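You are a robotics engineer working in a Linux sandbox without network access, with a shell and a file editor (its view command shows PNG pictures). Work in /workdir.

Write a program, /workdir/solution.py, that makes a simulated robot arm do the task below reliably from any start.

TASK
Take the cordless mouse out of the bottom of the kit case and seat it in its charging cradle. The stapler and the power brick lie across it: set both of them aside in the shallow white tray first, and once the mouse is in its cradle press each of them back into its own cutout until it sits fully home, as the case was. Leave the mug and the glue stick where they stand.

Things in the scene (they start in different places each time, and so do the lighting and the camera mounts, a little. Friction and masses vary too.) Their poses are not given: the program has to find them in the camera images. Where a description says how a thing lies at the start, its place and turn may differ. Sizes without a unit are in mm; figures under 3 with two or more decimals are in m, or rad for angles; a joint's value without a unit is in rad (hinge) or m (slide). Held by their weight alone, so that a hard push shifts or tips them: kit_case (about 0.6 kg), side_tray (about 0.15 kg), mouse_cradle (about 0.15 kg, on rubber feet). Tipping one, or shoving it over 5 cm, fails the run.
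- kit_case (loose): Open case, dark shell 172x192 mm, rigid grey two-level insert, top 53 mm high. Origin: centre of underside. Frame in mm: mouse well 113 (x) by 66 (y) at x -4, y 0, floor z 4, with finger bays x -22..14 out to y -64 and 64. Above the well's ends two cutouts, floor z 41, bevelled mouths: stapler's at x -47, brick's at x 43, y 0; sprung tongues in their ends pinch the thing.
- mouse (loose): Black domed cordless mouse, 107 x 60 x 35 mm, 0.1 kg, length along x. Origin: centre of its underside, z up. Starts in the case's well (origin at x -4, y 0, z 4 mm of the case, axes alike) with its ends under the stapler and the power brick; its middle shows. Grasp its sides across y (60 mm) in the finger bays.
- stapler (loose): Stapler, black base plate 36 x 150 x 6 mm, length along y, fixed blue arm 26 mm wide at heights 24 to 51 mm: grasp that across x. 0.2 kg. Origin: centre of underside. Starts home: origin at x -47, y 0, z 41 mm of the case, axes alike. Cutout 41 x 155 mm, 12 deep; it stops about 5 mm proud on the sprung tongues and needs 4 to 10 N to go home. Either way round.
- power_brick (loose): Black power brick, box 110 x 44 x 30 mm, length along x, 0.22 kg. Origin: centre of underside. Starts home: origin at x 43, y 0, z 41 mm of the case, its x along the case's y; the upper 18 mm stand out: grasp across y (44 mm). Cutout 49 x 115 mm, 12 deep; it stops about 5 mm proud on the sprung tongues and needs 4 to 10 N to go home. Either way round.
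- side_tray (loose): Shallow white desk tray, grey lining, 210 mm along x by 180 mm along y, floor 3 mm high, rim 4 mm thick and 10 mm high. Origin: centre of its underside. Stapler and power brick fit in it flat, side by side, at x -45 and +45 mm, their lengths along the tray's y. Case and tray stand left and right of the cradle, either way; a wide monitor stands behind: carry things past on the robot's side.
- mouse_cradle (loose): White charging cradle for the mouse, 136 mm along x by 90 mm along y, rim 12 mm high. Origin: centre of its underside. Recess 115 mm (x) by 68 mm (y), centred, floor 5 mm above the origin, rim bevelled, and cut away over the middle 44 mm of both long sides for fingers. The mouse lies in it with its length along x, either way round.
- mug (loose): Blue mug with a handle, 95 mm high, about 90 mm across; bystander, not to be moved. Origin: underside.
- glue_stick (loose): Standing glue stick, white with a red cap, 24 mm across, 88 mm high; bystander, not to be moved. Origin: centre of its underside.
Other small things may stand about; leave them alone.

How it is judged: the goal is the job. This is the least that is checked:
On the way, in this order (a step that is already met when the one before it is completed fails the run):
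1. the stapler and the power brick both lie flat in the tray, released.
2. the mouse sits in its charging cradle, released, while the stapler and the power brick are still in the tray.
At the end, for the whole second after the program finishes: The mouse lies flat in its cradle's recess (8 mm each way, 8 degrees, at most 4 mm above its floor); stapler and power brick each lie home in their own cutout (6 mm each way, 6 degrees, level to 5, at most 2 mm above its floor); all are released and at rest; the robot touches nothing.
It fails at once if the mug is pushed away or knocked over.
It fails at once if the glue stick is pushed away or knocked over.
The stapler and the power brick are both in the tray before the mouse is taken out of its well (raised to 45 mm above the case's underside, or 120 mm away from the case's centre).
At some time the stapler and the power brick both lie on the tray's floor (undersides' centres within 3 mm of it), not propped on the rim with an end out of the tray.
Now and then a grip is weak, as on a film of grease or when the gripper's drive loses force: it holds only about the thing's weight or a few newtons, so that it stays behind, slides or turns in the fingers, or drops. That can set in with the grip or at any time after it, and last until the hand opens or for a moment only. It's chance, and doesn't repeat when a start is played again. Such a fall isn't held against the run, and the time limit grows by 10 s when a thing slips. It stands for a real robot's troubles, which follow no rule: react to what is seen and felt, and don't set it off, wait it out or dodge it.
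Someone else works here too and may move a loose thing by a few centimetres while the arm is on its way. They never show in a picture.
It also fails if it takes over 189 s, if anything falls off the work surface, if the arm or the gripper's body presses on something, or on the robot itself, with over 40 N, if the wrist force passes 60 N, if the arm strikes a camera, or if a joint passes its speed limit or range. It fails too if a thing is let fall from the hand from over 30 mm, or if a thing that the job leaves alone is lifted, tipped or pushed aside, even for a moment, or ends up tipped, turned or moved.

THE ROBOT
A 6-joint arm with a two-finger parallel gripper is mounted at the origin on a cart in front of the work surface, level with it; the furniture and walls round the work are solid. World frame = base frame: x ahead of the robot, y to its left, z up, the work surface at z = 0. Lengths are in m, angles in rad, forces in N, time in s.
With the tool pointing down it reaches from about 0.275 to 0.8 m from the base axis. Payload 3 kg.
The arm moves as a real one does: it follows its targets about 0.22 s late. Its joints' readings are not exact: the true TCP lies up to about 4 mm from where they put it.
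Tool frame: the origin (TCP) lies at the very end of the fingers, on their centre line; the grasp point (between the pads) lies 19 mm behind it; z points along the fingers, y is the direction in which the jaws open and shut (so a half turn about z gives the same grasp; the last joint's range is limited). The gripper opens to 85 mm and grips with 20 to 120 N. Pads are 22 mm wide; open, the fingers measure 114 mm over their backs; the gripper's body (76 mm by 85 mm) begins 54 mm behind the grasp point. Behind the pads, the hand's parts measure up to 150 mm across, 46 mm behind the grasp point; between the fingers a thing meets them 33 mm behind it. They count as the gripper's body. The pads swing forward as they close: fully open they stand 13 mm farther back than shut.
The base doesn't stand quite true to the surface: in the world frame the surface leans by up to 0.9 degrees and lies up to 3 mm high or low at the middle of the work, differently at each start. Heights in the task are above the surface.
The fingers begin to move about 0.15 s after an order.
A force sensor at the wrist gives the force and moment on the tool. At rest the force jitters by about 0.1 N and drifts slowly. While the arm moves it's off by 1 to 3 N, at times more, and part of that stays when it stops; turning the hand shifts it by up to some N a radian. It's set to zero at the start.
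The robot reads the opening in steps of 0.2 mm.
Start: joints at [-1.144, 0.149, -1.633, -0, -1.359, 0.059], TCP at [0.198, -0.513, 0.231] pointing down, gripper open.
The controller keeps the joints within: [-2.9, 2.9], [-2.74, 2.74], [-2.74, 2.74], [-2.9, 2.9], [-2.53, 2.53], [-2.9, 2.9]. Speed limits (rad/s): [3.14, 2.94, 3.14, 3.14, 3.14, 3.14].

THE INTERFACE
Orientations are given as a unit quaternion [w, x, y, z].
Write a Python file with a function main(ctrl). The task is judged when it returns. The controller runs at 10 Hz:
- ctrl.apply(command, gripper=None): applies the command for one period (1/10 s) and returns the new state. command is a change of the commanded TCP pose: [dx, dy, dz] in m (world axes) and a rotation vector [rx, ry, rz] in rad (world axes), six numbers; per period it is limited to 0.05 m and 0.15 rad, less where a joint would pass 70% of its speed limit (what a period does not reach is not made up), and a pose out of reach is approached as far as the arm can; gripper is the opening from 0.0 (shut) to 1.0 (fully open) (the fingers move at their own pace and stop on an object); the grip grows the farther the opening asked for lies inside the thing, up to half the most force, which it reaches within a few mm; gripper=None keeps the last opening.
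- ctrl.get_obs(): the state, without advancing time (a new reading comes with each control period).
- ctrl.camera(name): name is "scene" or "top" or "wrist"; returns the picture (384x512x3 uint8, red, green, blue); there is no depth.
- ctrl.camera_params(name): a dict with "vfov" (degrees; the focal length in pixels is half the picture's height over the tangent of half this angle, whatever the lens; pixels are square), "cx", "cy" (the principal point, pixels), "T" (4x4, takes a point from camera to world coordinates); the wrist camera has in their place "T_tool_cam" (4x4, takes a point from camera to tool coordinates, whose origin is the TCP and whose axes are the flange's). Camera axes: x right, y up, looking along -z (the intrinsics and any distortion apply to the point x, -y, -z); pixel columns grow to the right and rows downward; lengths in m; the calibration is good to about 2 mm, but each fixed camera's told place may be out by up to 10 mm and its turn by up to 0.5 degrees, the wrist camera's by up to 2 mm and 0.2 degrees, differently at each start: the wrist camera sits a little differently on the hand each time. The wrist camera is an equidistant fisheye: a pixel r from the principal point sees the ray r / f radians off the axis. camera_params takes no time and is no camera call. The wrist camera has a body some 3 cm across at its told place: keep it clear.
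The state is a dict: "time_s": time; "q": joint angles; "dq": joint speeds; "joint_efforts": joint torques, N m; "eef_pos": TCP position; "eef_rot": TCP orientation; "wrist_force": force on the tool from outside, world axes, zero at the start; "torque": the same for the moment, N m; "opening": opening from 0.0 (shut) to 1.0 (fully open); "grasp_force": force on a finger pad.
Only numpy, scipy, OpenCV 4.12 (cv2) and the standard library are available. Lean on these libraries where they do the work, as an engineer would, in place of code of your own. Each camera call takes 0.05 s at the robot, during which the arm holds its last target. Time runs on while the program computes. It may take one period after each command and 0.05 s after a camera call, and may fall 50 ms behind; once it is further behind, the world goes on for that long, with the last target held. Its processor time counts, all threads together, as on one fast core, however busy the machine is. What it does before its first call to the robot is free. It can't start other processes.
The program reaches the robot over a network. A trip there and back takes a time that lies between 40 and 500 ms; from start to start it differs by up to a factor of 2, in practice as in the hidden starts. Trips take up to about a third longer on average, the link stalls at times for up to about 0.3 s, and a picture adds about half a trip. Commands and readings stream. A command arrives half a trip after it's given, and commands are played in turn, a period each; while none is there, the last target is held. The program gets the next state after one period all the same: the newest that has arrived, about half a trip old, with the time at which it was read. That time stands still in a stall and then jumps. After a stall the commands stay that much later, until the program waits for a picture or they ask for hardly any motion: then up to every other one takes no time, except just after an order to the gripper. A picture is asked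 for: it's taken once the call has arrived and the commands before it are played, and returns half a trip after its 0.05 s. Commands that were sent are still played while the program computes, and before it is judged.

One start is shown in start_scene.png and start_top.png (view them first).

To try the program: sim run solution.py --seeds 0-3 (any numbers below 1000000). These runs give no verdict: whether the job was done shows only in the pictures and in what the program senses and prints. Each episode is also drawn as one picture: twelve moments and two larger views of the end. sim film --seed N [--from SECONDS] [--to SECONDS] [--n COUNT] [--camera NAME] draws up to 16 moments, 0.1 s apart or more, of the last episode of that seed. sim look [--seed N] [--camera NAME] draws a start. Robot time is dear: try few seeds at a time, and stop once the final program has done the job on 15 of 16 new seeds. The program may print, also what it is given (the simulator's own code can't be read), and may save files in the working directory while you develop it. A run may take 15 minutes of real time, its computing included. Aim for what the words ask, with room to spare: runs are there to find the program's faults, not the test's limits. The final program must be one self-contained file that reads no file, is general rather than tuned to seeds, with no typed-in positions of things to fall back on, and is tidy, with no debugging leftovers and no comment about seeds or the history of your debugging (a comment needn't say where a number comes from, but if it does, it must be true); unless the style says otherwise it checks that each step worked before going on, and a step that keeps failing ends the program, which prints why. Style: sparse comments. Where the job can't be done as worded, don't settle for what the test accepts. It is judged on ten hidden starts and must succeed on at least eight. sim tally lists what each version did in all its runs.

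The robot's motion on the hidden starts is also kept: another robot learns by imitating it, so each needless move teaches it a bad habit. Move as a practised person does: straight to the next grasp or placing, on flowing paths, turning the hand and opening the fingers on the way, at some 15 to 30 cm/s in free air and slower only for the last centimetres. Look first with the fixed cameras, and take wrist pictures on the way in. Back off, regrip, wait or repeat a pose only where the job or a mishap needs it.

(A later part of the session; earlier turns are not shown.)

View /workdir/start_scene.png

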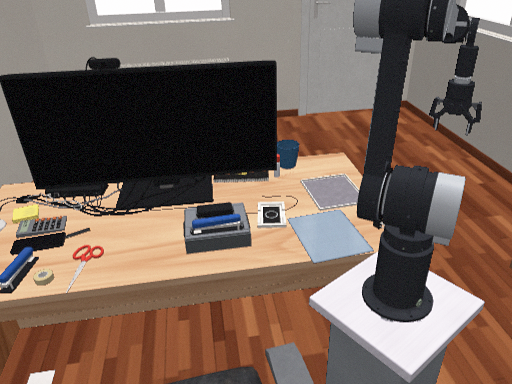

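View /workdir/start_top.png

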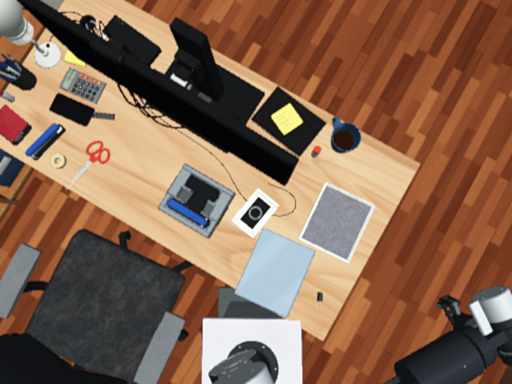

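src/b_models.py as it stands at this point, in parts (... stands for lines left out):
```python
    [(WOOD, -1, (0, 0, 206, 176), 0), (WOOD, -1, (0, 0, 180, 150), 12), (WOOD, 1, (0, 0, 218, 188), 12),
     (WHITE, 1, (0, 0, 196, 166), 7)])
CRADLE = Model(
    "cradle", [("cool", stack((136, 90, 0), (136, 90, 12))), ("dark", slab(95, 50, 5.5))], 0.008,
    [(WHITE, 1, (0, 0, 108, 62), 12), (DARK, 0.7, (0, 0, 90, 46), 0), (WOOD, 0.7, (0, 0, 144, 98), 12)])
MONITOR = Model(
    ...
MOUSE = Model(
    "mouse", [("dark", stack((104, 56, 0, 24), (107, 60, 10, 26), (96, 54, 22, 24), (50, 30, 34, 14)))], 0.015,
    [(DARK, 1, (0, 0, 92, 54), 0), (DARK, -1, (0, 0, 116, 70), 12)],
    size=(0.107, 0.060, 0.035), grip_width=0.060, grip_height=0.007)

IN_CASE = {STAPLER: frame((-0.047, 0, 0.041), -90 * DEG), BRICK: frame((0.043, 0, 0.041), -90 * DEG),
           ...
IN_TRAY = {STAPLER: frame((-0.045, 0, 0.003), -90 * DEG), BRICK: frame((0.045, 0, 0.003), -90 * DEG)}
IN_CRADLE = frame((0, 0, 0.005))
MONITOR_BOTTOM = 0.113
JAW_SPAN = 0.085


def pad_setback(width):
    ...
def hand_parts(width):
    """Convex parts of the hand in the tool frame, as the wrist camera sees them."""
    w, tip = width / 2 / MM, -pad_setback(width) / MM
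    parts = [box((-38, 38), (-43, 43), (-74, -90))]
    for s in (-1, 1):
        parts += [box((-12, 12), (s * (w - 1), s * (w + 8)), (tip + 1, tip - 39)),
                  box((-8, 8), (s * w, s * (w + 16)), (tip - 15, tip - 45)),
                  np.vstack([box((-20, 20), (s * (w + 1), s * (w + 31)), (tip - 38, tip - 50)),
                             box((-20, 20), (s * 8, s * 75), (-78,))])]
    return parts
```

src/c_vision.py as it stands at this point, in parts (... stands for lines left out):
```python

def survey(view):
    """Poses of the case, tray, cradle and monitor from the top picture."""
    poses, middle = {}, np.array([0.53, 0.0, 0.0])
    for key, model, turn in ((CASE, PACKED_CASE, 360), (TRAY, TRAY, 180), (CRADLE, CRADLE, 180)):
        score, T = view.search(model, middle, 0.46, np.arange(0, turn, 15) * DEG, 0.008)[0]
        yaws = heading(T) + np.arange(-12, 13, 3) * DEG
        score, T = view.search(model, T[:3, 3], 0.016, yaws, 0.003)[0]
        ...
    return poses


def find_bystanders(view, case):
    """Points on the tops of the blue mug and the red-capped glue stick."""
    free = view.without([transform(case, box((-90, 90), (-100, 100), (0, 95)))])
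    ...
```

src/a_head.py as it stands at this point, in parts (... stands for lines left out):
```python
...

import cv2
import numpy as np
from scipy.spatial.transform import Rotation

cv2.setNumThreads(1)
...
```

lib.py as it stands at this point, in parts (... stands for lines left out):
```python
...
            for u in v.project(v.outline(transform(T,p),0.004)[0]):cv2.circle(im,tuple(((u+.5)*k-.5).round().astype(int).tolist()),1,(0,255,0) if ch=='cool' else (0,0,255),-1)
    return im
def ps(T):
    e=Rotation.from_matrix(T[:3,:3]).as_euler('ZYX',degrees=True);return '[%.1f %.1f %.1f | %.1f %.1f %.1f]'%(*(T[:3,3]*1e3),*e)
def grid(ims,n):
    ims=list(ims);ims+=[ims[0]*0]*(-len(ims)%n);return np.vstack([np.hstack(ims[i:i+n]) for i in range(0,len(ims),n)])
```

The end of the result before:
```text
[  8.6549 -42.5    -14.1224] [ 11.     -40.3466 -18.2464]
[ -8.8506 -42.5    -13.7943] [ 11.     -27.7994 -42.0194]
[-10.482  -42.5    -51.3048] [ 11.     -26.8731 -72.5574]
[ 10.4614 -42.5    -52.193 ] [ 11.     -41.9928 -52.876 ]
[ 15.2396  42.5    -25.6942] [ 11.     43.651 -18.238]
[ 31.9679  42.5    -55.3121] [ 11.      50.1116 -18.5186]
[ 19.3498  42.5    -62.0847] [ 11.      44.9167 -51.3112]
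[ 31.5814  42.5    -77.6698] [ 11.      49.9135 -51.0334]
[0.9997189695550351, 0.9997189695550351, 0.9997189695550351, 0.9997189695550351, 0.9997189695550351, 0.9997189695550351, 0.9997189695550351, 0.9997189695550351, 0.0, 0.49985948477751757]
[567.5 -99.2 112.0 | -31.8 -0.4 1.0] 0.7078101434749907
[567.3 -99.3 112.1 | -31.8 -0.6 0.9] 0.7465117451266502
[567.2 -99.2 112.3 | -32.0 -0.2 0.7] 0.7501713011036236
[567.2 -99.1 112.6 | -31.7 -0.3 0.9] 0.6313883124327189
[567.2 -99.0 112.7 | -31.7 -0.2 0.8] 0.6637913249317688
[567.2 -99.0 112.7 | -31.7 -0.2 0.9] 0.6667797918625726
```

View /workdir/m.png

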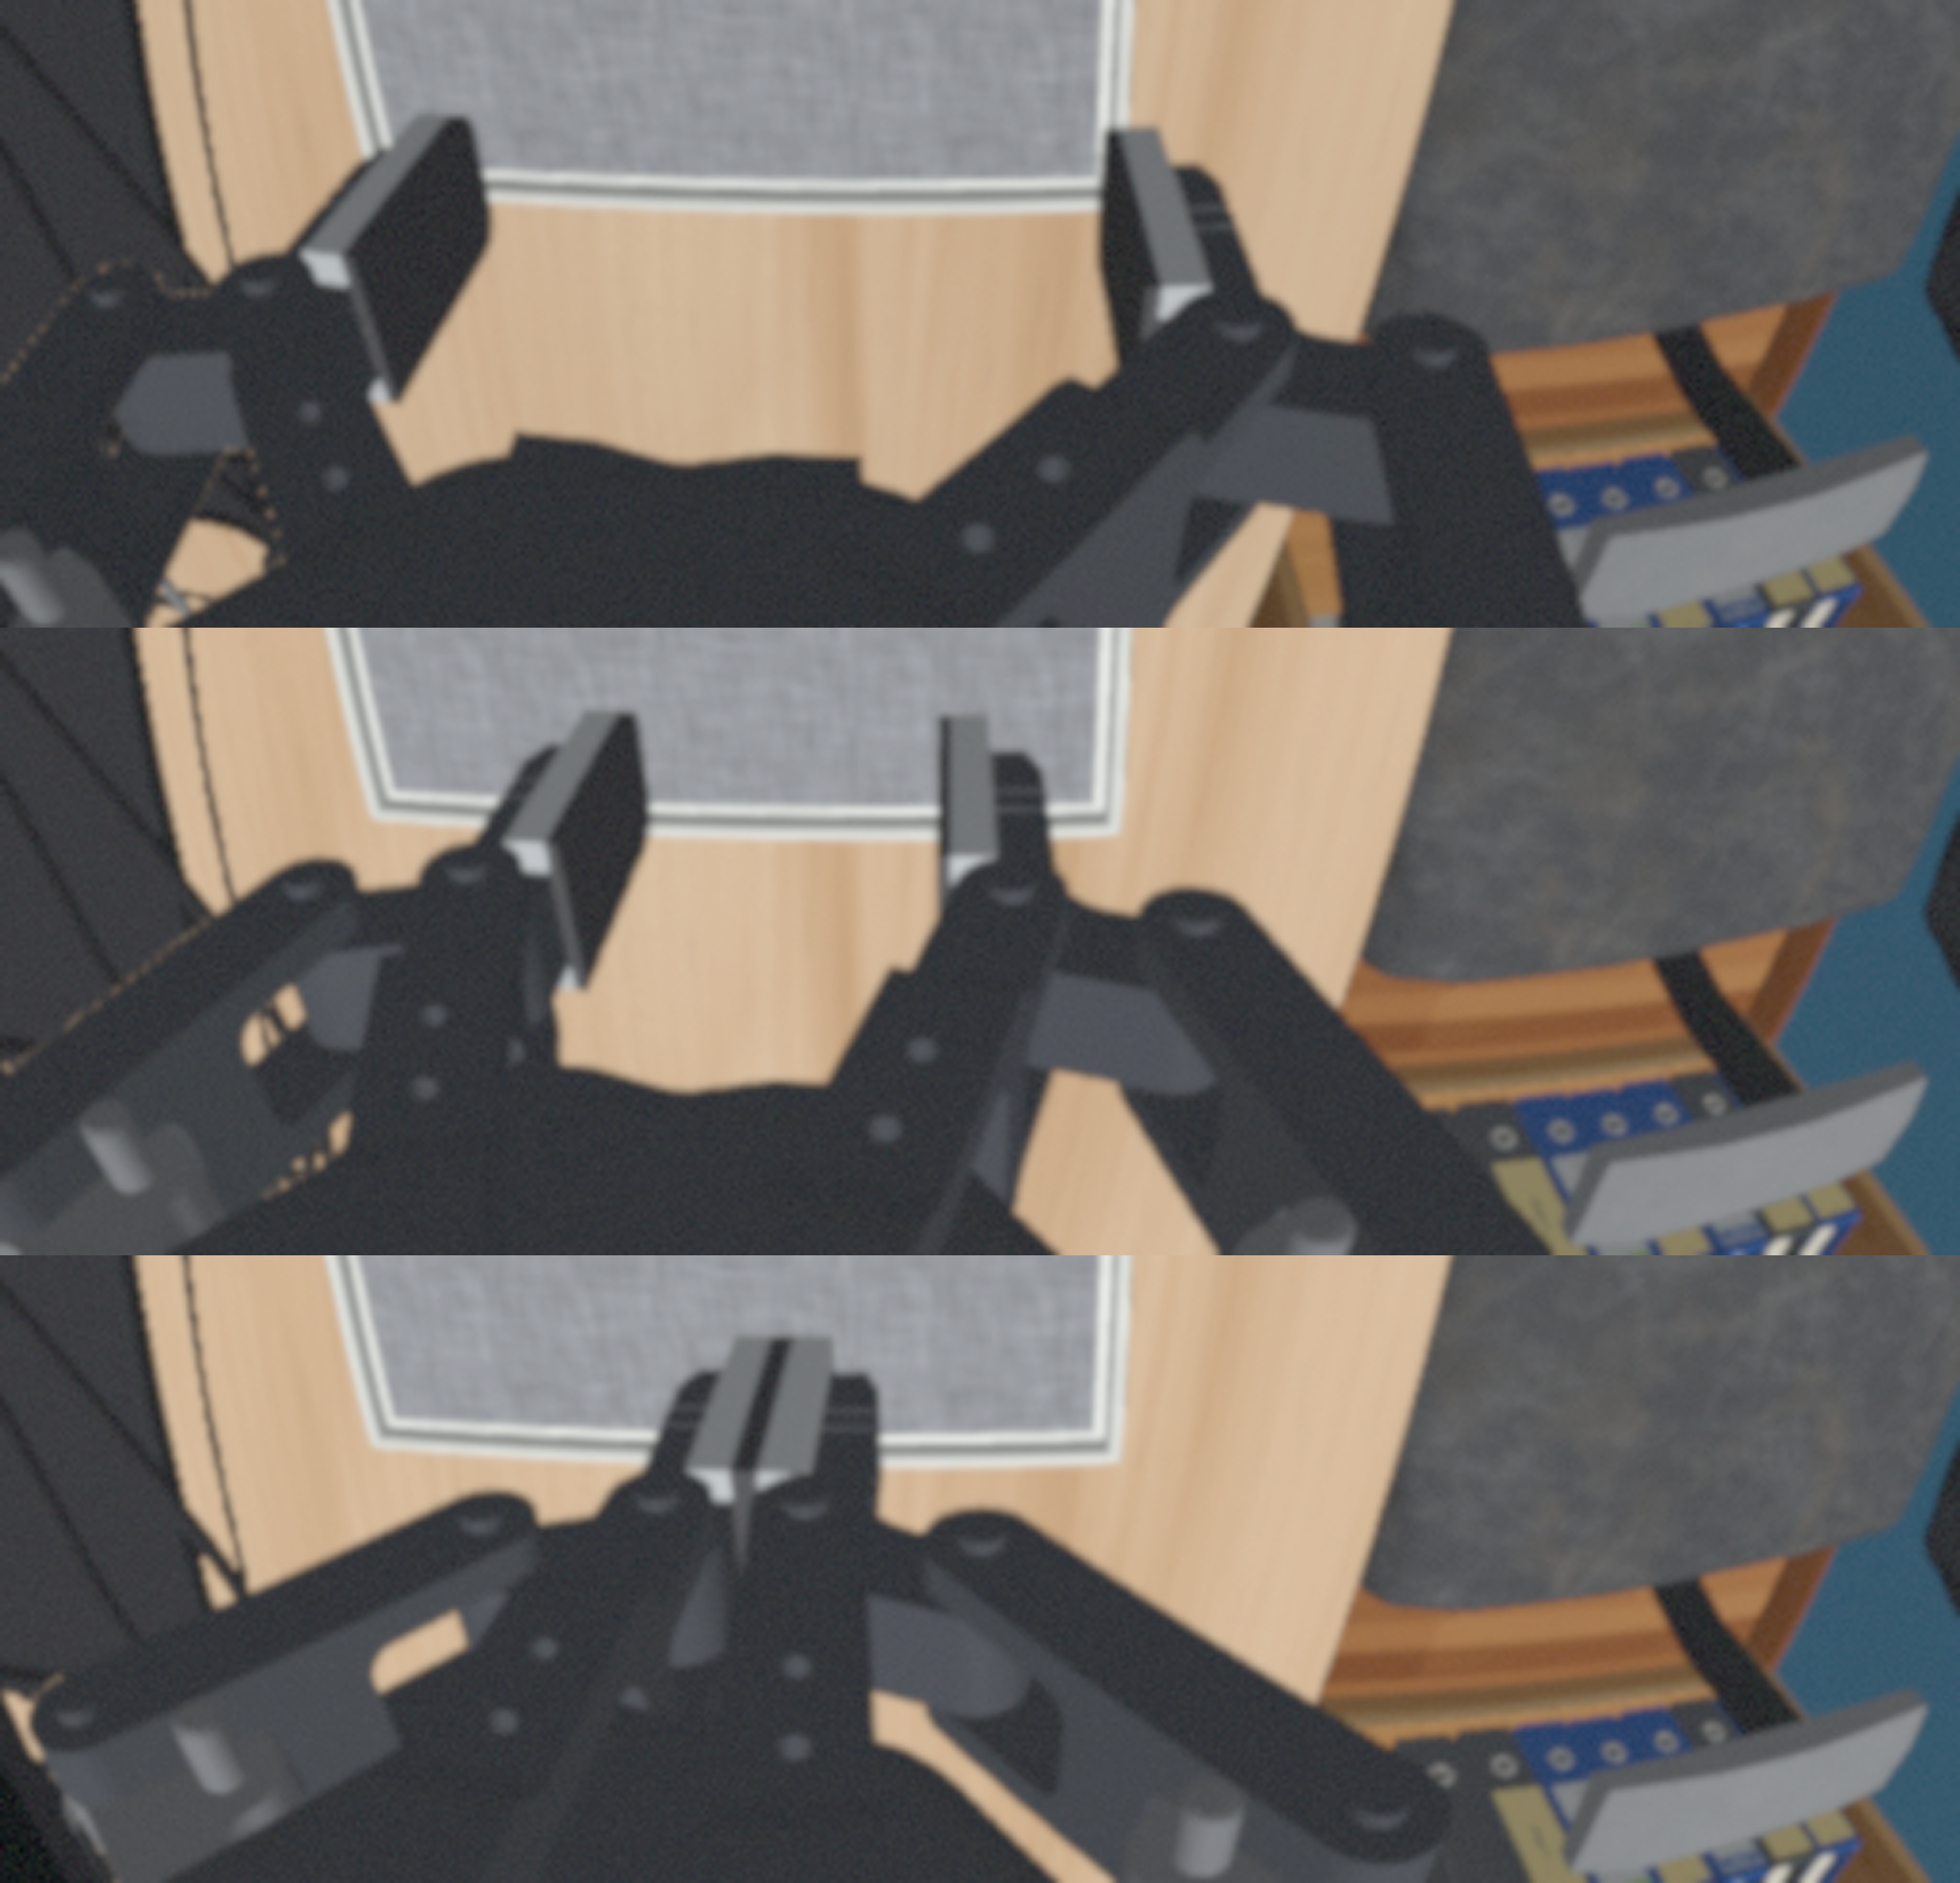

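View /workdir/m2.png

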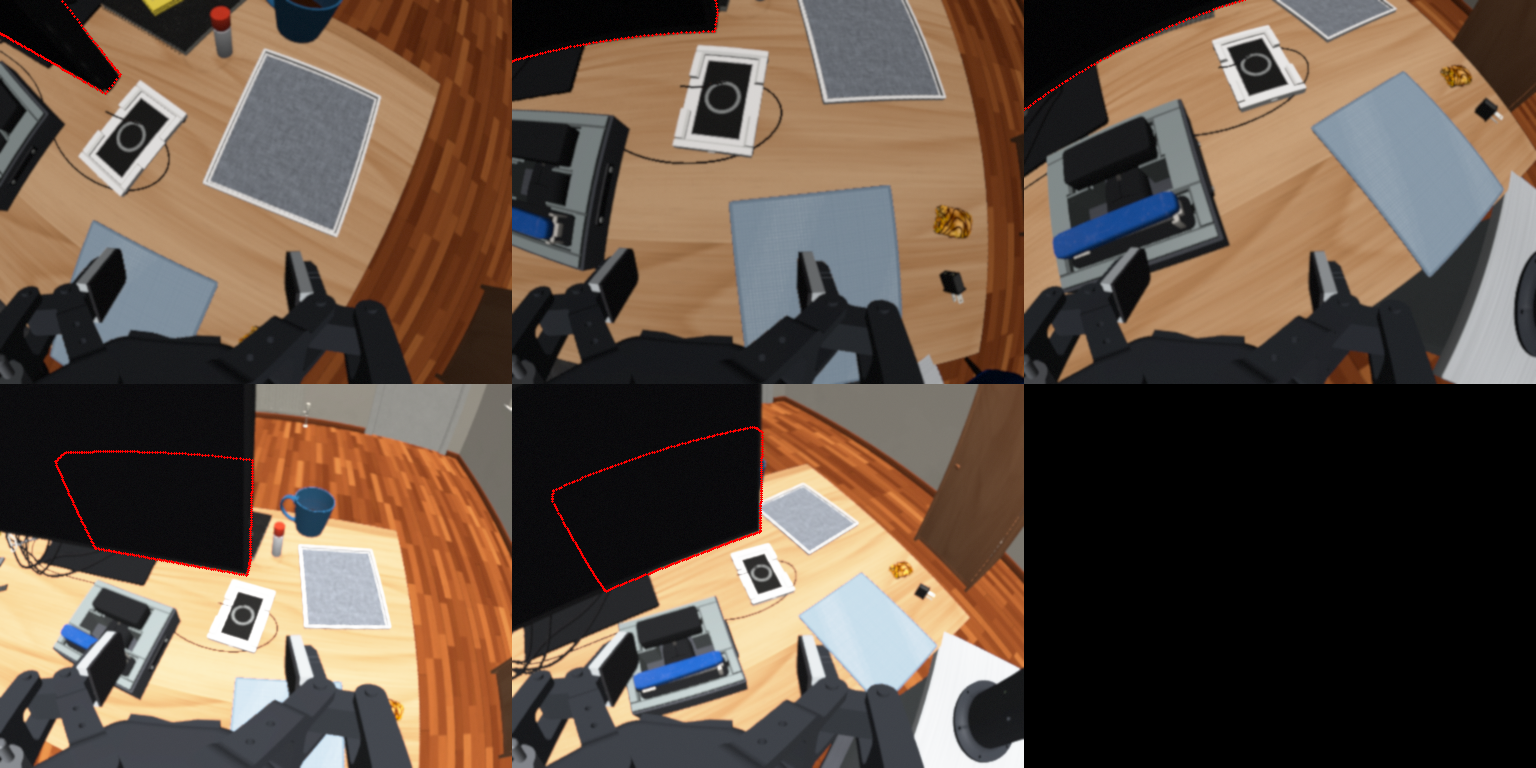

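```bash
cd /workdir; python3 - <<'E'
s=open('src/b_models.py').read()
a=s.index("    parts = [box((-38");b=s.index("    return parts")
s=s[:a]+'''    parts = [np.vstack([box((-12, 12), (-30, 30), (-74,)), box((-38, 38), (-43, 43), (-101,))])]
    for s in (-1, 1):
        parts += [box((-11, 11), (s * (w - 1), s * (w + 8)), (tip - 2, tip - 39)),
                  box((-7, 7), (s * w, s * (w + 15)), (tip - 8, tip - 45)),
                  np.vstack([box((-19, 19), (s * (w + 1), s * (w + 13)), (tip - 48, tip - 56)),
                             box((-14, 14), (s * (w + 33),), (tip - 50,)),
                             box((-19, 19), (s * 6, s * 62), (-92,))])]
'''+s[b:]
s=s.replace("slab(95, 50, 5.5)","slab(101, 54, 5.5)").replace("grip_height=0.007","grip_height=0.009")
open('src/b_models.py','w').write(s)
s=open('src/c_vision.py').read()
a=s.index("def find_bystanders")
s=s[:a]+'''def find_bystanders(view, poses):
    """Points on the tops of the blue mug and the red-capped glue stick."""
    free = view.without([transform(poses[CASE], box((-90, 90), (-100, 100), (0, 95))),
                         transform(poses[TRAY], TRAY.parts[0][1]), transform(poses[CRADLE], CRADLE.parts[0][1])])
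    colours, valid, xs, ys = view.overhead(WORK_MIDDLE, 0.5, BYSTANDER_HEIGHT, 0.005, free)
    red, green, blue = cv2.split(colours)
    dim = (colours.max(2) < 0.6 * view.exposure) * valid
    glaze = cv2.morphologyEx(dim * (blue - red > 18), cv2.MORPH_OPEN, np.ones((2, 2), np.uint8))
    mug = cv2.morphologyEx(dim, cv2.MORPH_OPEN, np.ones((3, 3), np.uint8)) * cv2.dilate(glaze, np.ones((13, 13)))
    cap = (red > 1.8 * green) & (red > 150) & (green - blue < 0.15 * (red - blue)) & (valid > 0)
    rows, cols = np.nonzero(mug | cap)
    return np.c_[xs[cols], ys[rows]]

'''
s=s.replace("poses, middle = {}, np.array([0.53, 0.0, 0.0])","poses = {}").replace("model, middle, 0.46","model, WORK_MIDDLE, 0.46")
open('src/c_vision.py','w').write(s)
s=open('src/b_models.py').read()
s=s.replace("JAW_SPAN = 0.085\n","BYSTANDER_HEIGHT = 0.095\nWORK_MIDDLE = np.array([0.53, 0.0, 0.0])  # middle of the arm's reach\nJAW_SPAN = 0.085\n")
open('src/b_models.py','w').write(s)
s=open('src/a_head.py').read()
s=s.replace("from scipy.spatial.transform","from scipy.ndimage import uniform_filter1d\nfrom scipy.spatial import cKDTree\nfrom scipy.spatial.transform")
open('src/a_head.py','w').write(s)
E
cat > src/d_arm.py <<'E'

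# ---------------------------------------------------------------- arm
# A hand pose is (x, y, z, yaw, lean). The jaw axis stays level; yaw is the bearing of the camera's side,
# and a positive lean tips the fingers toward that side.

DOWN = np.diag([1.0, -1.0, -1.0, 1.0])
SHOULDER_HEIGHT, SHOULDER_SIDE, UPPER_ARM, FOREARM, WRIST_SIDE, HAND = 0.283, 0.0181, 0.3768, 0.5043, 0.0504, 0.3186
JOINT_LIMITS = np.array([2.9, 2.74, 2.74, 2.9, 2.53, 2.9])
PERIOD = 0.1
METRIC = np.array([1, 1, 1, 0.22, 0.3])
FREE_SPEED, ACCELERATION = 0.28, 0.7


def hand_frame(pose):
    return frame(pose[:3], pose[3], -pose[4]) @ DOWN


def hand_pose(T):
    """The hand pose of a frame, with its yaw on the side that the last joint can reach."""
    bearing = np.arctan2(T[1, 3], T[0, 3]) + 0.06
    yaw = bearing + wrap(np.arctan2(T[0, 1], -T[1, 1]) - bearing)
    return np.r_[T[:3, 3], yaw, np.arctan2(T[0, 2] * np.cos(yaw) + T[1, 2] * np.sin(yaw), -T[2, 2])]


def shifted(pose, offset):
    return pose + np.r_[offset, 0, 0]


def hand_axes(poses):
    cy, sy, cl, sl = np.cos(poses[:, 3]), np.sin(poses[:, 3]), np.cos(poses[:, 4]), np.sin(poses[:, 4])
    return np.c_[cy * cl, sy * cl, sl], np.c_[sy, -cy, 0 * cy], np.c_[cy * sl, sy * sl, -cl]


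def solve_arm(poses):
    """Joint angles and the direction of the fifth joint's axis for an array of hand poses."""
    x, y, z = hand_axes(poses)
    axis = np.zeros_like(x)
    for _ in range(4):
        c = poses[:, :3] - HAND * z + WRIST_SIDE * axis - SHOULDER_HEIGHT * UP
        out = np.sqrt(np.maximum(c[:, 0] ** 2 + c[:, 1] ** 2 - SHOULDER_SIDE ** 2, 1e-6))
        q1 = np.arctan2(c[:, 1], c[:, 0]) - np.arctan2(SHOULDER_SIDE, out)
        bend = np.arccos(np.clip((out ** 2 + c[:, 2] ** 2 - UPPER_ARM ** 2 - FOREARM ** 2)
                                 / (2 * UPPER_ARM * FOREARM), -1, 1))
        q2 = np.arctan2(out, c[:, 2]) - np.arctan2(FOREARM * np.sin(bend), UPPER_ARM + FOREARM * np.cos(bend))
        forearm = np.c_[np.cos(q1) * np.sin(q2 + bend), np.sin(q1) * np.sin(q2 + bend), np.cos(q2 + bend)]
        axis = np.cross(forearm, z)
        axis /= np.linalg.norm(axis, axis=1, keepdims=True) + 1e-9
    q4 = np.arccos(np.clip(axis[:, 1] * np.cos(q1) - axis[:, 0] * np.sin(q1), -1, 1))
    q5 = -np.arccos(np.clip(np.sum(forearm * z, 1), -1, 1))
    turn = q1 - poses[:, 3]
    q6 = turn + wrap(np.arctan2(-np.sum(axis * x, 1), -np.sum(axis * y, 1)) - turn)
    return np.c_[q1, q2, -bend, q4, q5, q6], axis


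def schedule(waypoints, speeds, blend):
    """One pose per period along a path with rounded corners; speeds holds a limit for each leg."""
    waypoints = np.array(waypoints)
    knots = np.r_[0, np.cumsum(np.linalg.norm(np.diff(waypoints, axis=0) * METRIC, axis=1) + 1e-6)]
    s = np.linspace(0, knots[-1], int(knots[-1] / MM) + 3)
    path = np.column_stack([np.interp(s, knots, column) for column in waypoints.T])
    half = min(int(blend / s[1]), len(s) - 1)
    if half:
        padded = np.pad(path, ((half, half), (0, 0)), "reflect", reflect_type="odd")
        path = uniform_filter1d(padded, 2 * half + 1, axis=0)[half:-half]
    limit = np.broadcast_to(speeds, len(knots) - 1)[np.clip(np.searchsorted(knots, s) - 1, 0, len(knots) - 2)] ** 2
    limit[[0, -1]] = 0
    gain = 2 * ACCELERATION * s
    limit = np.minimum.accumulate(limit - gain) + gain
    speed = np.sqrt(np.maximum(np.minimum.accumulate((limit + gain)[::-1])[::-1] - gain, 0))
    t = np.r_[0, np.cumsum(2 * np.diff(s) / (speed[1:] + speed[:-1]))]
    ticks = np.linspace(0, t[-1], int(np.ceil(t[-1] / PERIOD)) + 1)[1:]
    return np.column_stack([np.interp(ticks, t, column) for column in path.T])


class Arm:
    def __init__(self, ctrl):
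        self.ctrl = ctrl
        self.obs = ctrl.get_obs()
        self.target = hand_pose(self.measured())
        self.camera = ctrl.camera_params("wrist")

    def measured(self):
        T = frame(self.obs["eef_pos"])
        T[:3, :3] = Rotation.from_quat(self.obs["eef_rot"], scalar_first=True).as_matrix()
        return T

    @property
    def width(self):
        return self.obs["opening"] * JAW_SPAN

    @property
    def force(self):
        return np.array(self.obs["wrist_force"])

    def step(self, pose=None, width=None):
        pose = self.target if pose is None else pose
        turn = Rotation.from_matrix(hand_frame(pose)[:3, :3] @ hand_frame(self.target)[:3, :3].T).as_rotvec()
        opening = None if width is None else float(np.clip(width / JAW_SPAN, 0, 1))
        self.obs = self.ctrl.apply(np.r_[pose[:3] - self.target[:3], turn], opening)
        self.target = pose

    def follow(self, waypoints, speeds=FREE_SPEED, blend=0.0, width=None, stop=None, width_above=0.0):
        """Move through the waypoints, setting the opening once high enough. False if stop() cut it short."""
        for pose in schedule([self.target, *waypoints], speeds, blend):
            due = width is not None and self.obs["eef_pos"][2] >= width_above
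            self.step(pose, width if due else None)
            width = None if due else width
            if stop and stop():
                return False
        return True

    def set_jaws(self, width):
        """Order an opening and wait until the fingers are there or have stopped on something."""
        start = last = self.width
        self.step(width=width)
        for _ in range(25):
            self.step()
            stalled = abs(self.width - last) < 0.5 * MM and (self.obs["grasp_force"] > 8 or abs(last - start) > 3 * MM)
            if abs(self.width - width) < 2 * MM or (stalled and width < start):
                return
            last = self.width

    def look(self):
        """Wrist picture, with the hand masked out."""
        image = self.ctrl.camera("wrist")
        self.obs = self.ctrl.get_obs()
        tool = self.measured()
        view = View(image, self.camera, tool @ self.camera["T_tool_cam"], fisheye=True)
        view.free = view.without([transform(tool, part) for part in hand_parts(self.width)], margin=4)
        return view, tool


class Surroundings:
    """Keeps the hand, the wrist and a carried thing away from the monitor, the bystanders and the joint limits."""

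    def __init__(self, monitor, bystanders, camera):
        self.to_monitor = np.linalg.inv(monitor)
        self.bystanders = cKDTree(bystanders) if len(bystanders) else None
        self.front = -monitor[:3, 0]
        self.bias = np.zeros(3)
        self.spheres = np.array([(*camera["T_tool_cam"][:3, 3], 0.023)]
                                + [(0, 0, -z, 0.042) for z in np.arange(0.095, HAND, 0.024)]
                                + [(0, y, z, r) for s in (-1, 1) for y, z, r in ((s * 0.055, -0.068, 0.02),
                                                                                 (s * 0.035, -0.025, 0.017))])

    def clearance(self, poses, axis, load):
        spheres = self.spheres
        if load:
            spheres = np.vstack([spheres] + [(x * (load.size[0] - 0.04), 0, -0.01, 0.028) for x in (-0.5, 0, 0.5)])
        x, y, z = hand_axes(poses)
        centres = poses[:, None, :3] + spheres[:, :3] @ np.stack([x, y, z], 1)
        motor = (poses[:, :3] - HAND * z)[:, None] + np.array([0.01, 0.05, 0.09])[:, None] * axis[:, None]
        centres = np.concatenate([centres, motor], 1) - self.bias
        radii = np.broadcast_to(np.r_[spheres[:, 3], 0.05, 0.055, 0.055], centres.shape[:2])
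        outside = np.abs(transform(self.to_monitor, centres) - (0.02, 0.4, 0.2)) - (0.02, 0.4, 0.2)
        gap = np.linalg.norm(np.maximum(outside, 0), axis=-1) + np.minimum(outside.max(-1), 0) - radii
        low = centres[..., 2] - radii < BYSTANDER_HEIGHT + 0.03
        if self.bystanders and low.any():
            aside = np.minimum(self.bystanders.query(centres[low][:, :2], distance_upper_bound=0.08)[0], 0.08)
            above = np.maximum(centres[low][:, 2] - BYSTANDER_HEIGHT, 0)
            gap[low] = np.minimum(gap[low], np.hypot(aside, above) - radii[low])
        return gap.min(1)

    def hazard(self, paths, load=None, room=0.022):
        """Cost of each path in an array of paths: nil with room to spare, steep near a collision or a limit."""
        paths = np.asarray(paths)
        poses = paths.reshape(-1, 5)
        joints, axis = solve_arm(poses)
        gap = self.clearance(poses, axis, load)
        cost = (60 * np.maximum(room - gap, 0) + 1500 * np.maximum(0.009 - gap, 0)
                + 400 * np.maximum(np.abs(joints) - JOINT_LIMITS + 0.07, 0).max(1))
        return cost.reshape(paths.shape[:2])

    def route(self, start, end, load):
        """The straightest clear way between two raised poses, bowed to the robot's side as far as needed."""
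        u = np.linspace(0, 1, 15)[:, None]
        paths, costs = [], []
        for bow, shape, early in itertools.product(np.arange(0, 0.17, 0.027), (0, -0.7, 0.7), (1, 0.65, 1.5)):
            path = start + (end - start) * u
            path[:, 3:] = start[3:] + (end - start)[3:] * (u + (1 - early) * 1.6 * u * (1 - u))
            path[:, :3] += self.front * bow * np.sin(np.pi * u) * (1 + shape * (2 * u - 1))
            paths.append(path)
            costs.append(5 * np.linalg.norm(np.diff(path, axis=0) * METRIC, axis=1).sum() + bow)
        if self.hazard(paths[:1], load, 0.035).max() == 0:
            return paths[0]
        return paths[np.argmin(costs + self.hazard(paths, load, 0.035).sum(1) / 3)]

E
cat > src/e_job.py <<'E'

# ---------------------------------------------------------------- the job

STEPS = [(STAPLER, TRAY), (BRICK, TRAY), (MOUSE, CRADLE), (BRICK, CASE), (STAPLER, CASE)]
TRIES = 5
HALF_TURN = frame(yaw=np.pi)
CASE_TOP = 0.053


def seat(thing, holder):
    return IN_CRADLE if holder is CRADLE else (IN_TRAY if holder is TRAY else IN_CASE)[thing]


def body(thing, T):
    return np.vstack([transform(T, points) for _, points in thing.parts])


def grip_frame(thing, flip, lean):
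    """The tool frame in the thing's frame. A leaning grip is shifted so that it stays centred in a finger bay."""
    tip = (0.02 * np.tan(lean), 0, thing.grip_height + 0.011 * abs(np.sin(lean)))
    return frame(yaw=flip) @ frame(tip, 0, -lean) @ DOWN @ frame((0, 0, pad_setback(thing.grip_width)))


class Job:
    def __init__(self, ctrl):
        self.arm = Arm(ctrl)
        params = ctrl.camera_params("top")
        top = View(ctrl.camera("top"), params, params["T"])
        self.surveyed = survey(top)
        self.around = Surroundings(self.surveyed[MONITOR], find_bystanders(top, self.surveyed), self.arm.camera)
        self.holders = {holder: self.surveyed[holder] for holder in (CASE, TRAY, CRADLE)}
        self.survey_errors = {}
        self.rests = {thing: (CASE, T) for thing, T in IN_CASE.items()}
        self.held = None
        self.in_hand = None

    # -- what is where

    def pose(self, thing):
        holder, T = self.rests[thing]
        return self.holders[holder] @ T if holder else T

    def record(self, thing, T):
        for holder, (x, y) in ((CASE, (0.086, 0.096)), (TRAY, (0.105, 0.09)), (CRADLE, (0.068, 0.045))):
            local = np.linalg.inv(self.holders[holder]) @ T
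            if abs(local[0, 3]) < x and abs(local[1, 3]) < y:
                self.rests[thing] = (holder, local)
                return
        self.rests[thing] = (None, T)

    def seat_error(self, thing, holder):
        """Offsets of a thing from its seat along its length, across it and upward; then its turn and tilt."""
        E = np.linalg.inv(self.holders[holder] @ seat(thing, holder)) @ self.pose(thing)
        return np.r_[E[:3, 3], wrap(heading(E), np.pi), tilt(E)]

    def skyline(self, near=None):
        """Height of the tallest thing on the desk, or of the tallest near a point."""
        tops = [(self.holders[CASE][:3, 3], self.holders[CASE][2, 3] + CASE_TOP)]
        tops += [(self.pose(t)[:3, 3], body(t, self.pose(t))[:, 2].max()) for t in self.rests if t is not self.held]
        return max([z for at, z in tops if near is None or np.hypot(*(at - near[:3])[:2]) < 0.16], default=0.0)

    def see_holder(self, view, holder, free):
        """Find the holder again, wherever it may have been moved to nearby."""
        prior = self.holders[holder]
        known = holder in self.survey_errors
        sigma = (10, 10, 2 if known else 6, 0.4, 0.4, 5)
        if holder is CRADLE and self.held is not MOUSE and self.rests[MOUSE][0] is CRADLE:
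            model = Model(holder.name, holder.parts[:1], holder.plane, holder.patches[::2])
        else:
            model = holder
        yaws = heading(prior) + np.arange(-24, 25, 4) * DEG
        start = view.search(model, prior[:3, 3], 0.07, yaws, 0.004, free)[0][1]
        fits = [view.fit(model, T, sigma, free) for T in (frame(prior[:3, 3], heading(prior)), start)]
        T, quality = max(fits, key=lambda fit: fit[1])
        note('holder', holder.name, T, quality, prior)
        if quality < 0.5:
            return False
        self.holders[holder] = T
        if not known:
            self.correct_survey(holder)
        return True

    def correct_survey(self, holder):
        """Use a holder's first close look to take out the top camera's error."""
        self.survey_errors[holder] = self.holders[holder][:3, 3] - self.surveyed[holder][:3, 3]
        usable = {h: e for h, e in self.survey_errors.items() if np.hypot(*e[:2]) < 0.02}
        if not usable:
            return

        def error_at(other):
            distances = [np.linalg.norm(self.surveyed[h][:2, 3] - self.surveyed[other][:2, 3]) for h in usable]
            return np.average(list(usable.values()), 0, 1 / (np.array(distances) + 0.1))

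        self.around.bias = error_at(MONITOR)
        for other in self.holders.keys() - self.survey_errors.keys():
            self.holders[other] = moved(self.surveyed[other], error_at(other) * (1, 1, 0))

    def see_thing(self, view, thing, reach=0.07):
        """Find a resting thing: where it was last, or else within reach of there."""
        prior = self.pose(thing)
        T, quality = view.fit(thing, prior, (5, 5, 4, 2, 3, 4), reaches=(8, 5, 4, 3, 3))
        note('thing', thing.name, T, quality, prior)
        if quality < 0.65:
            T, quality = max([(T, quality)] + self.search_thing(view, thing, prior, reach), key=lambda fit: fit[1])
            note('search', thing.name, T, quality, prior)
        if quality < 0.5:
            return False
        self.record(thing, T)
        return True

    def search_thing(self, view, thing, prior, reach):
        others = [body(t, self.pose(t)) for t in self.rests if t is not thing]
        case, desk = self.holders[CASE], self.holders[TRAY][2, 3]
        levels = [desk + 0.003]
        if np.hypot(*(case - prior)[:2, 3]) < reach + 0.1:
            levels.append(case[2, 3] + 0.047)
        fits = []
        for z in levels:
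            for score, start in view.search(thing, np.r_[prior[:2, 3], z], reach, np.arange(0, 180, 9) * DEG, 0.004,
                                            view.without(others, margin=1), count=2):
                if score > 0.25:
                    fits += [view.fit(thing, T, (10, 10, 8, 6, 10, 8), reaches=(12, 9, 6, 4, 3, 3))
                             for T in ([start, start @ HALF_TURN] if thing is not BRICK else [start])]
        return fits

    def see_held(self, view, tool):
        """Measure how the held thing really sits between the fingers."""
        prior = tool @ self.in_hand
        T, quality = view.fit(self.held, prior, (3, 2, 2, 0.3, 1.5, 0.4), reaches=(8, 5, 4, 3, 3))
        note('held', self.held.name, T, quality, prior)
        if quality < 0.7:
            starts = [tool @ frame((0, 0, -0.015)) @ frame((0, 0, 0.015 + sag), 0, pitch * DEG) @ self.in_hand
                      for sag in (0, 0.012) for pitch in (0, -12, 12, -25, 25, -40, 40)]
            fits = [view.fit(self.held, start, (6, 2, 6, 0.5, 8, 0.5), reaches=(12, 8, 5, 3, 3)) for start in starts]
            T, quality = max(fits + [(T, quality + 0.05)], key=lambda fit: fit[1])
            note('heldsearch', self.held.name, T, quality, prior)
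        if quality > 0.45:
            self.in_hand = np.linalg.inv(tool) @ T

    # -- planning

    def underhang(self, pose):
        """How far the hand or its load reaches below the TCP."""
        if not self.held:
            return 0.0
        return max(pose[2] - body(self.held, hand_frame(pose) @ self.in_hand)[:, 2].min(), 0.0)

    def above(self, pose, rise=0.04):
        """The pose from which to look and go down, drawn back along the hand if it leans."""
        height = max(pose[2] + rise, self.skyline(pose) + 0.022 + self.underhang(pose))
        back = np.array([np.cos(pose[3]), np.sin(pose[3]), 0]) * -np.tan(pose[4]) * min(height - pose[2], 0.04)
        return shifted(pose, back + UP * (height - pose[2]))

    def releases(self, thing, holder, in_hand):
        """Ways to seat a thing held like this, as (cost, hand pose, heel angle).

        Under the monitor the hand has to lean more than a grip in the finger bays can, so the mouse may land
        heel first and be rocked flat about the pads.
        """
        goal = self.holders[holder] @ seat(thing, holder)
        pads = frame((0, 0, thing.grip_height + 0.008))
        heels = np.arange(-36, 37, 4) * DEG if thing is MOUSE else [0.0]
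        options = [(hand_pose(goal @ flip @ pads @ frame(pitch=heel) @ np.linalg.inv(pads) @ np.linalg.inv(in_hand)), heel)
                   for flip in (np.eye(4), HALF_TURN) for heel in heels]
        paths = [(pose, shifted(pose, UP * (0.012 + 0.05 * abs(heel)))) for pose, heel in options]
        hazards = self.around.hazard(paths).max(1)
        return [(hazard + 9 * abs(heel), pose, heel) for hazard, (pose, heel) in zip(hazards, options)]

    def best_release(self, thing, holder, in_hand, yaw):
        return min(((cost + abs(pose[3] - yaw), pose, heel) for cost, pose, heel in self.releases(thing, holder, in_hand)),
                   key=lambda option: option[0])

    def best_grip(self, thing, holder):
        """The grip that is clear at both ends of the move and needs the least turning."""
        options = []
        for flip, lean in itertools.product((0, np.pi), (0, -9 * DEG, 9 * DEG) if thing is MOUSE else (0,)):
            grip = grip_frame(thing, flip, lean)
            pose = hand_pose(self.pose(thing) @ grip)
            cost = (self.around.hazard([[pose, shifted(pose, UP * 0.07)]]).max() + 3 * abs(lean)
                    + abs(pose[3] - self.arm.target[3]) + self.best_release(thing, holder, np.linalg.inv(grip), pose[3])[0])
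            options.append((cost, grip))
        note('grip', thing.name, [round(o[0], 2) for o in options])
        return min(options, key=lambda option: option[0])[1]

    # -- moving

    def dropped(self):
        return self.held is not None and self.arm.width < self.held.grip_width - 5 * MM

    def travel(self, end, width=None):
        """Rise clear of everything, cross to the end pose and come down to it, in one motion."""
        start = self.arm.target
        if np.linalg.norm((end - start) * METRIC) < 0.06 and start[2] > end[2] - 0.015:
            done = self.arm.follow([end], 0.2, width=width, stop=self.dropped)
        else:
            clear = self.skyline(start) + self.underhang(start)
            level = self.skyline() + 0.033 + self.underhang(start)
            top = self.raised(start, max(level - start[2], 0))
            path = self.around.route(top, shifted(end, UP * max(level - end[2], 0)), self.held)
            left = np.linalg.norm((path - path[-1])[:, :2], axis=1)
            path[:, 2] -= (path[-1, 2] - end[2]) * np.clip(1 - left / 0.06, 0, 1) * np.linspace(0, 1, len(path))
            snug = start + (top - start) * min(0.015 / max(top[2] - start[2], 1e-6), 1)
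            speeds = np.r_[0.07 if self.held else 0.15, 0.15 if self.held else 0.2, np.full(len(path) - 1, FREE_SPEED)]
            done = self.arm.follow([snug, *path], speeds, 0.02, width, self.dropped, min(clear, end[2]) - 0.01)
        if not done:
            raise Mishap("it slipped out of the fingers")

    def raised(self, pose, rise):
        """Straight up from a pose, or back along a leaning hand where straight up is not clear."""
        back = np.array([np.cos(pose[3]), np.sin(pose[3]), 0]) * -np.tan(pose[4])
        options = [shifted(pose, (UP + k * back) * rise) for k in (0, 1)]
        return options[int(np.argmin(self.around.hazard([options])[0]))]

    def lower(self, pose, slow, limit):
        """Line up above a pose and go down to it, slowly at the end. False if something is in the way."""
        rest, start = self.arm.force, self.arm.target
        drop = max(start[2] - pose[2], 0.002)
        waypoints = [shifted(pose, UP * h) for h in (min(slow + 0.01, 0.85 * drop), min(slow, 0.7 * drop), 0)]
        return self.arm.follow(waypoints, (0.15, 0.1, 0.05), 0.005,
                               stop=lambda: (self.arm.force - rest)[2] > limit or self.dropped())

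    def press(self, floor, force, rest):
        """Creep down until the support pushes back with this force; returns how far above floor that was."""
        arm = self.arm
        for _ in range(60):
            push = (arm.force - rest)[2]
            note('press', round((arm.target[2] - floor) * 1e3, 1), round((arm.obs['eef_pos'][2] - floor) * 1e3, 1), (arm.force - rest).round(1), round(arm.obs['grasp_force'], 1))
            if push > force or arm.target[2] < floor - 0.008 or self.dropped():
                break
            arm.step(shifted(arm.target, -UP * (0.0015 if arm.target[2] > floor + 0.001 and push < force / 2 else 0.0006)))
        return arm.obs["eef_pos"][2] - floor

    def yield_up(self):
        self.arm.step(np.r_[self.arm.target[:2], max(self.arm.target[2], self.arm.obs["eef_pos"][2]), self.arm.target[3:]])

    # -- steps

    def pick(self, thing, holder):
        arm = self.arm
        opening = min(thing.grip_width + 0.02, 0.078)
        for _ in range(4):
            grip = self.best_grip(thing, holder)
            planned = hand_pose(self.pose(thing) @ grip)
            self.travel(self.above(planned), opening)
            view, _ = arm.look()
            self.observe(view, thing)
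            pose = hand_pose(self.pose(thing) @ grip)
            if np.linalg.norm((pose - planned) * METRIC) < 0.025:
                break
        else:
            raise Mishap("it would not stay in one place")
        if not self.lower(pose, 0.04 if thing is MOUSE else 0.012, 8):
            self.yield_up()
            raise Mishap("the fingers met something on the way down")
        arm.step()
        arm.set_jaws(thing.grip_width - 0.012)
        note('grasp', thing.name, round(arm.width * 1e3, 1), arm.obs['grasp_force'], arm.force, (arm.obs['eef_pos'] - pose[:3]) * 1e3)
        if abs(arm.width - thing.grip_width) > 5 * MM:
            raise Mishap("the fingers did not close on its sides")
        self.held, self.in_hand = thing, np.linalg.inv(grip)

    def observe(self, view, thing):
        holder = self.rests[thing][0]
        if holder and not self.see_holder(view, holder, view.free):
            raise Mishap(f"the {holder.name} is not in view")
        if holder is CASE and np.allclose(self.rests[thing][1], IN_CASE[thing]):
            T, q = view.fit(thing, self.pose(thing), (5, 5, 4, 2, 3, 4), reaches=(8, 5, 4, 3, 3))
            note('home', thing.name, T, q, self.pose(thing))
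            return
        if not self.see_thing(view, thing):
            raise Mishap("it is not in view")

    def place(self, thing, holder):
        arm = self.arm
        _, pose, heel = self.best_release(thing, holder, self.in_hand, arm.target[3])
        for _ in range(4):
            planned = pose
            self.travel(self.above(planned, 0.045 + 0.05 * abs(heel)))
            view, tool = arm.look()
            if self.dropped():
                raise Mishap("it slipped out of the fingers")
            self.see_held(view, tool)
            seen = self.see_holder(view, holder, view.without([transform(tool @ self.in_hand, p) for _, p in thing.parts]))
            _, pose, heel = self.best_release(thing, holder, self.in_hand, arm.target[3])
            if seen and np.linalg.norm((pose - planned) * METRIC) < 0.025:
                break
        rest = arm.force
        note('release', pose, heel / DEG)
        self.lower(shifted(pose, UP * ((0.007 if holder is CASE else 0.003) + 0.045 * abs(heel))), 0.012, 12)
        gap = self.press(pose[2], 20 if holder is CASE or heel else 4, rest)
        if self.dropped():
            raise Mishap("it slipped out of the fingers")
        self.record(thing, moved(self.holders[holder] @ seat(thing, holder), UP * 0)
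                    @ (np.eye(4) if (hand_frame(pose) @ self.in_hand)[:3, 0] @ (self.holders[holder] @ seat(thing, holder))[:3, 0] > 0 else HALF_TURN))
        self.yield_up()
        self.held = None
        arm.set_jaws(thing.grip_width + 0.016)
        arm.follow([self.raised(arm.target, 0.035)], 0.18)
        view, _ = arm.look()
        self.see_holder(view, holder, view.without([body(thing, self.pose(thing))]))
        self.see_thing(view, thing)
        note('seat', thing.name, round(gap * 1e3, 1), self.seat_error(thing, holder) / (MM, MM, MM, DEG, DEG))

    def run(self):
        for thing, holder in STEPS:
            self.pick(thing, holder)
            self.place(thing, holder)
        self.arm.follow([self.raised(self.arm.target, 0.03)], 0.18)


def main(ctrl):
    try:
        Job(ctrl).run()
    except (Failure, Mishap) as failure:
        print(f"Stopped: {failure}.")
E
cat > dev_tail.py <<'E'

import pickle, time
np.set_printoptions(precision=3,suppress=True,linewidth=170)
REC=dict(obs=[],pics=[],notes=[])
def _ps(T):
    e=Rotation.from_matrix(T[:3,:3]).as_euler('ZYX',degrees=True);return '[%.1f %.1f %.1f | %.1f %.1f %.1f]'%(*(T[:3,3]*1e3),*e)
def note(*a):
    t=REC['obs'][-1][2]['time_s'] if REC['obs'] else 0
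    REC['notes'].append((t,len(REC['pics'])-1,a))
    if len(a)==5 and getattr(a[2],'shape',0)==(4,4): print('%.1f p%d'%(t,len(REC['pics'])-1),a[0],a[1],_ps(a[2]),'q%.2f'%a[3],'d',_ps(np.linalg.inv(a[4])@a[2]))
    elif a[0]!='press' or VERBOSE: print('%.1f'%t,*a)
VERBOSE=False
DOUBLE=False
class Rec:
    def __init__(s,c): s.c=c;REC['P']={n:c.camera_params(n) for n in('top','wrist','scene')}
    def apply(s,cmd,g=None):
        o=s.c.apply(cmd,g);REC['obs'].append((np.array(cmd),g,o));return o
    def get_obs(s): return s.c.get_obs()
    def camera_params(s,n): return s.c.camera_params(n)
    def camera(s,n):
        im=s.c.camera(n);REC['pics'].append((n,im,s.c.get_obs(),len(REC['obs'])))
        if DOUBLE and n=='wrist':
            for k in range(6): s.apply(np.zeros(6))
            im=s.c.camera(n);REC['pics'].append((n,im,s.c.get_obs(),len(REC['obs'])))
        return im
_main=main
def main(ctrl):
    try: _main(Rec(ctrl))
    finally:
        import zlib
        name='d/run_%08x.pkl'%zlib.crc32(REC['P']['top']['T'].tobytes())
        pickle.dump(REC,open(name,'wb'));print(name)
E
cat > build.sh <<'E'
cat src/*.py dev_tail.py > dev.py; for a in "$@"; do echo "$a" >> dev.py; done
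E
cat > t4.py <<'E'
from lib import *
O=[o for f in('survey','survey7') for _,o in pickle.load(open(f'd/{f}.pkl','rb'))[4]]
q=np.array([o['q'] for o in O]);ps_=np.array([hand_pose(Tof(o)) for o in O]);J,_=solve_arm(ps_);J[:,3]*=np.sign(q[:,3]);print(np.percentile(abs(J-q),[50,95,100],axis=0))
E
python3 t4.py; sh build.sh VERBOSE=True DOUBLE=True; sim run dev.py --seeds 0
```

```text
[[0.0004 0.0005 0.0006 0.0005 0.0008 0.0007]
 [0.0103 0.0147 0.0119 0.0158 0.0122 0.0141]
 [0.0493 0.0242 0.0257 0.0801 0.0311 0.0675]]
seed 0: ran (34.45 s, 0.44 s of it while the program computed)
  peaks (forces smoothed over 0.04 s; joint_speed as a share of its limit): {'wrist_N': 42.63, 'joint_speed': 0.35}
  printed:
    0.0 grip stapler [np.float64(1.6), np.float64(2.34)]
    3.3 p2 holder kit case [502.0 -306.2 -1.7 | -46.1 0.2 0.2] q0.87 d [-4.7 -0.1 -1.7 | 1.5 0.2 0.2]
    3.3 p2 home stapler [469.4 -272.7 37.5 | -136.3 0.7 1.8] q0.73 d [0.2 0.2 -1.9 | -0.2 0.5 1.9]
    5.0 grasp stapler 22.4 59.22480007633567 [-2.786  0.985 17.769] [0.632 0.056 1.181]
    8.7 p4 held stapler [527.3 241.0 44.2 | -115.0 0.5 0.2] q0.66 d [0.5 -1.0 -4.3 | 0.0 0.5 0.3]
    8.7 p4 heldsearch stapler [527.3 241.0 44.2 | -115.0 0.5 0.2] q0.71 d [0.5 -1.0 -4.3 | 0.0 0.5 0.3]
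    8.7 p4 holder tray [562.8 219.0 4.1 | -24.2 -0.0 0.2] q1.00 d [-4.8 -5.3 4.1 | 0.7 -0.0 0.2]
    8.7 release [ 0.523  0.238  0.03  -1.994  0.005] 0.0
    9.6 press 3.0 20.5 [ 1.  -0.7  1.3] 59.5
    9.7 press 1.5 13.2 [-0.2 -0.1 -0.3] 59.5
    9.8 press 0.0 8.4 [ 0.1 -0.1  0.2] 59.5
    9.9 press -0.6 5.3 [-0.3  0.3  0.1] 59.5
    10.0 press -1.2 2.9 [-0.2  0.3 -0.1] 59.5
    10.1 press -1.8 1.6 [0.3 0.2 0.4] 59.5
    10.2 press -2.4 0.5 [0.1 0.3 0.2] 59.5
    10.3 press -3.0 -0.4 [ 0.2 -0.2  0.3] 59.5
    10.4 press -3.6 -1.0 [-0.1  0.2  0.5] 59.5
    10.5 press -4.2 -1.7 [0.2 0.1 0.5] 59.5
    10.6 press -4.8 -2.3 [0.4 0.1 0.6] 59.5
    10.7 press -5.4 -3.0 [ 0.3 -0.1  0.6] 59.5
    10.8 press -6.0 -3.5 [-0.1 -0.1  0.5] 59.5
    10.9 press -6.6 -4.1 [ 0.  -0.3  2.3] 59.8
    11.0 press -7.2 -4.4 [-2.2 -0.1 10.1] 60.9
    12.8 p6 holder tray [562.7 219.2 4.3 | -24.3 0.1 0.2] q1.00 d [-0.2 0.1 0.2 | -0.0 0.1 0.0]
    12.8 p6 thing stapler [522.7 237.3 4.1 | -114.5 0.9 2.4] q0.70 d [-0.1 1.1 -3.2 | -0.2 0.7 2.5]
    12.8 seat stapler -4.4 [-0.053  1.069 -3.193 -0.243  2.575]
    12.8 grip power brick [np.float64(0.76), np.float64(3.14)]
    16.8 p8 holder kit case [498.7 -304.2 -2.6 | -45.9 -0.2 0.2] q0.89 d [-3.7 -1.1 -0.9 | 0.2 -0.4 -0.0]
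    16.8 p8 home power brick [528.8 -335.8 41.1 | -136.0 -0.1 -0.0] q0.84 d [0.2 0.8 2.5 | -0.1 -0.2 -0.3]
    18.4 grasp power brick 42.5 63.231672048568726 [-3.392  2.584 33.286] [ 0.271 -0.871  1.404]
    22.1 p10 held power brick [603.2 201.1 75.9 | -114.3 0.6 0.0] q1.00 d [-0.4 -0.6 -2.3 | -0.0 0.3 0.0]
    22.1 p10 holder tray [562.7 219.2 3.7 | -24.2 0.1 0.3] q0.98 d [-0.1 0.1 -0.6 | 0.0 0.0 0.0]
    22.1 release [ 0.604  0.2    0.021 -1.994  0.001] 0.0
    23.5 press 3.0 17.2 [ 0.1  0.1 -0.1] 67.7
    23.6 press 1.5 11.7 [0.9 0.1 0.2] 67.7
    23.7 press -0.0 7.6 [-1.3 -0.3  0.1] 67.7
    23.8 press -0.6 4.7 [0.3 0.3 0.2] 67.7
    23.9 press -1.2 2.8 [ 0.  -0.1 -0.1] 67.7
    24.0 press -1.8 1.4 [-0.  -0.1  0. ] 67.7
    24.1 press -2.4 0.9 [-1.9 -0.8  7.8] 68.6
    26.2 p12 holder tray [562.5 219.4 3.8 | -24.2 -0.0 0.3] q1.00 d [-0.2 0.1 0.2 | 0.0 -0.1 0.1]
    26.2 p12 thing power brick [604.2 200.7 7.3 | -114.2 0.6 -0.1] q1.00 d [-0.0 0.7 0.4 | 0.0 0.3 -0.1]
    26.2 seat power brick 0.9 [-0.02   0.709  0.413  0.019  0.292]
    26.2 grip mouse [np.float64(1.67), np.float64(2.14), np.float64(2.14), np.float64(4.81), np.float64(5.28), np.float64(23.75)]
    30.3 p14 holder kit case [494.1 -301.9 -2.1 | -45.9 0.2 0.0] q0.99 d [-4.9 -1.7 0.6 | 0.0 0.4 -0.1]
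    30.3 p14 home mouse [489.9 -297.1 -2.2 | -45.9 0.7 0.3] q0.75 d [-2.4 0.3 -4.2 | -0.1 0.5 0.3]
    32.5 grasp mouse 55.4 55.781937997526256 [-2.141  1.449 42.786] [ 0.499 -0.614  1.358]
    Stopped: it slipped out of the fingers.
    d/run_d5f21539.pkl
seed 0 drawn, picture: /workdir/pics/film_4_0.png
1 run
```

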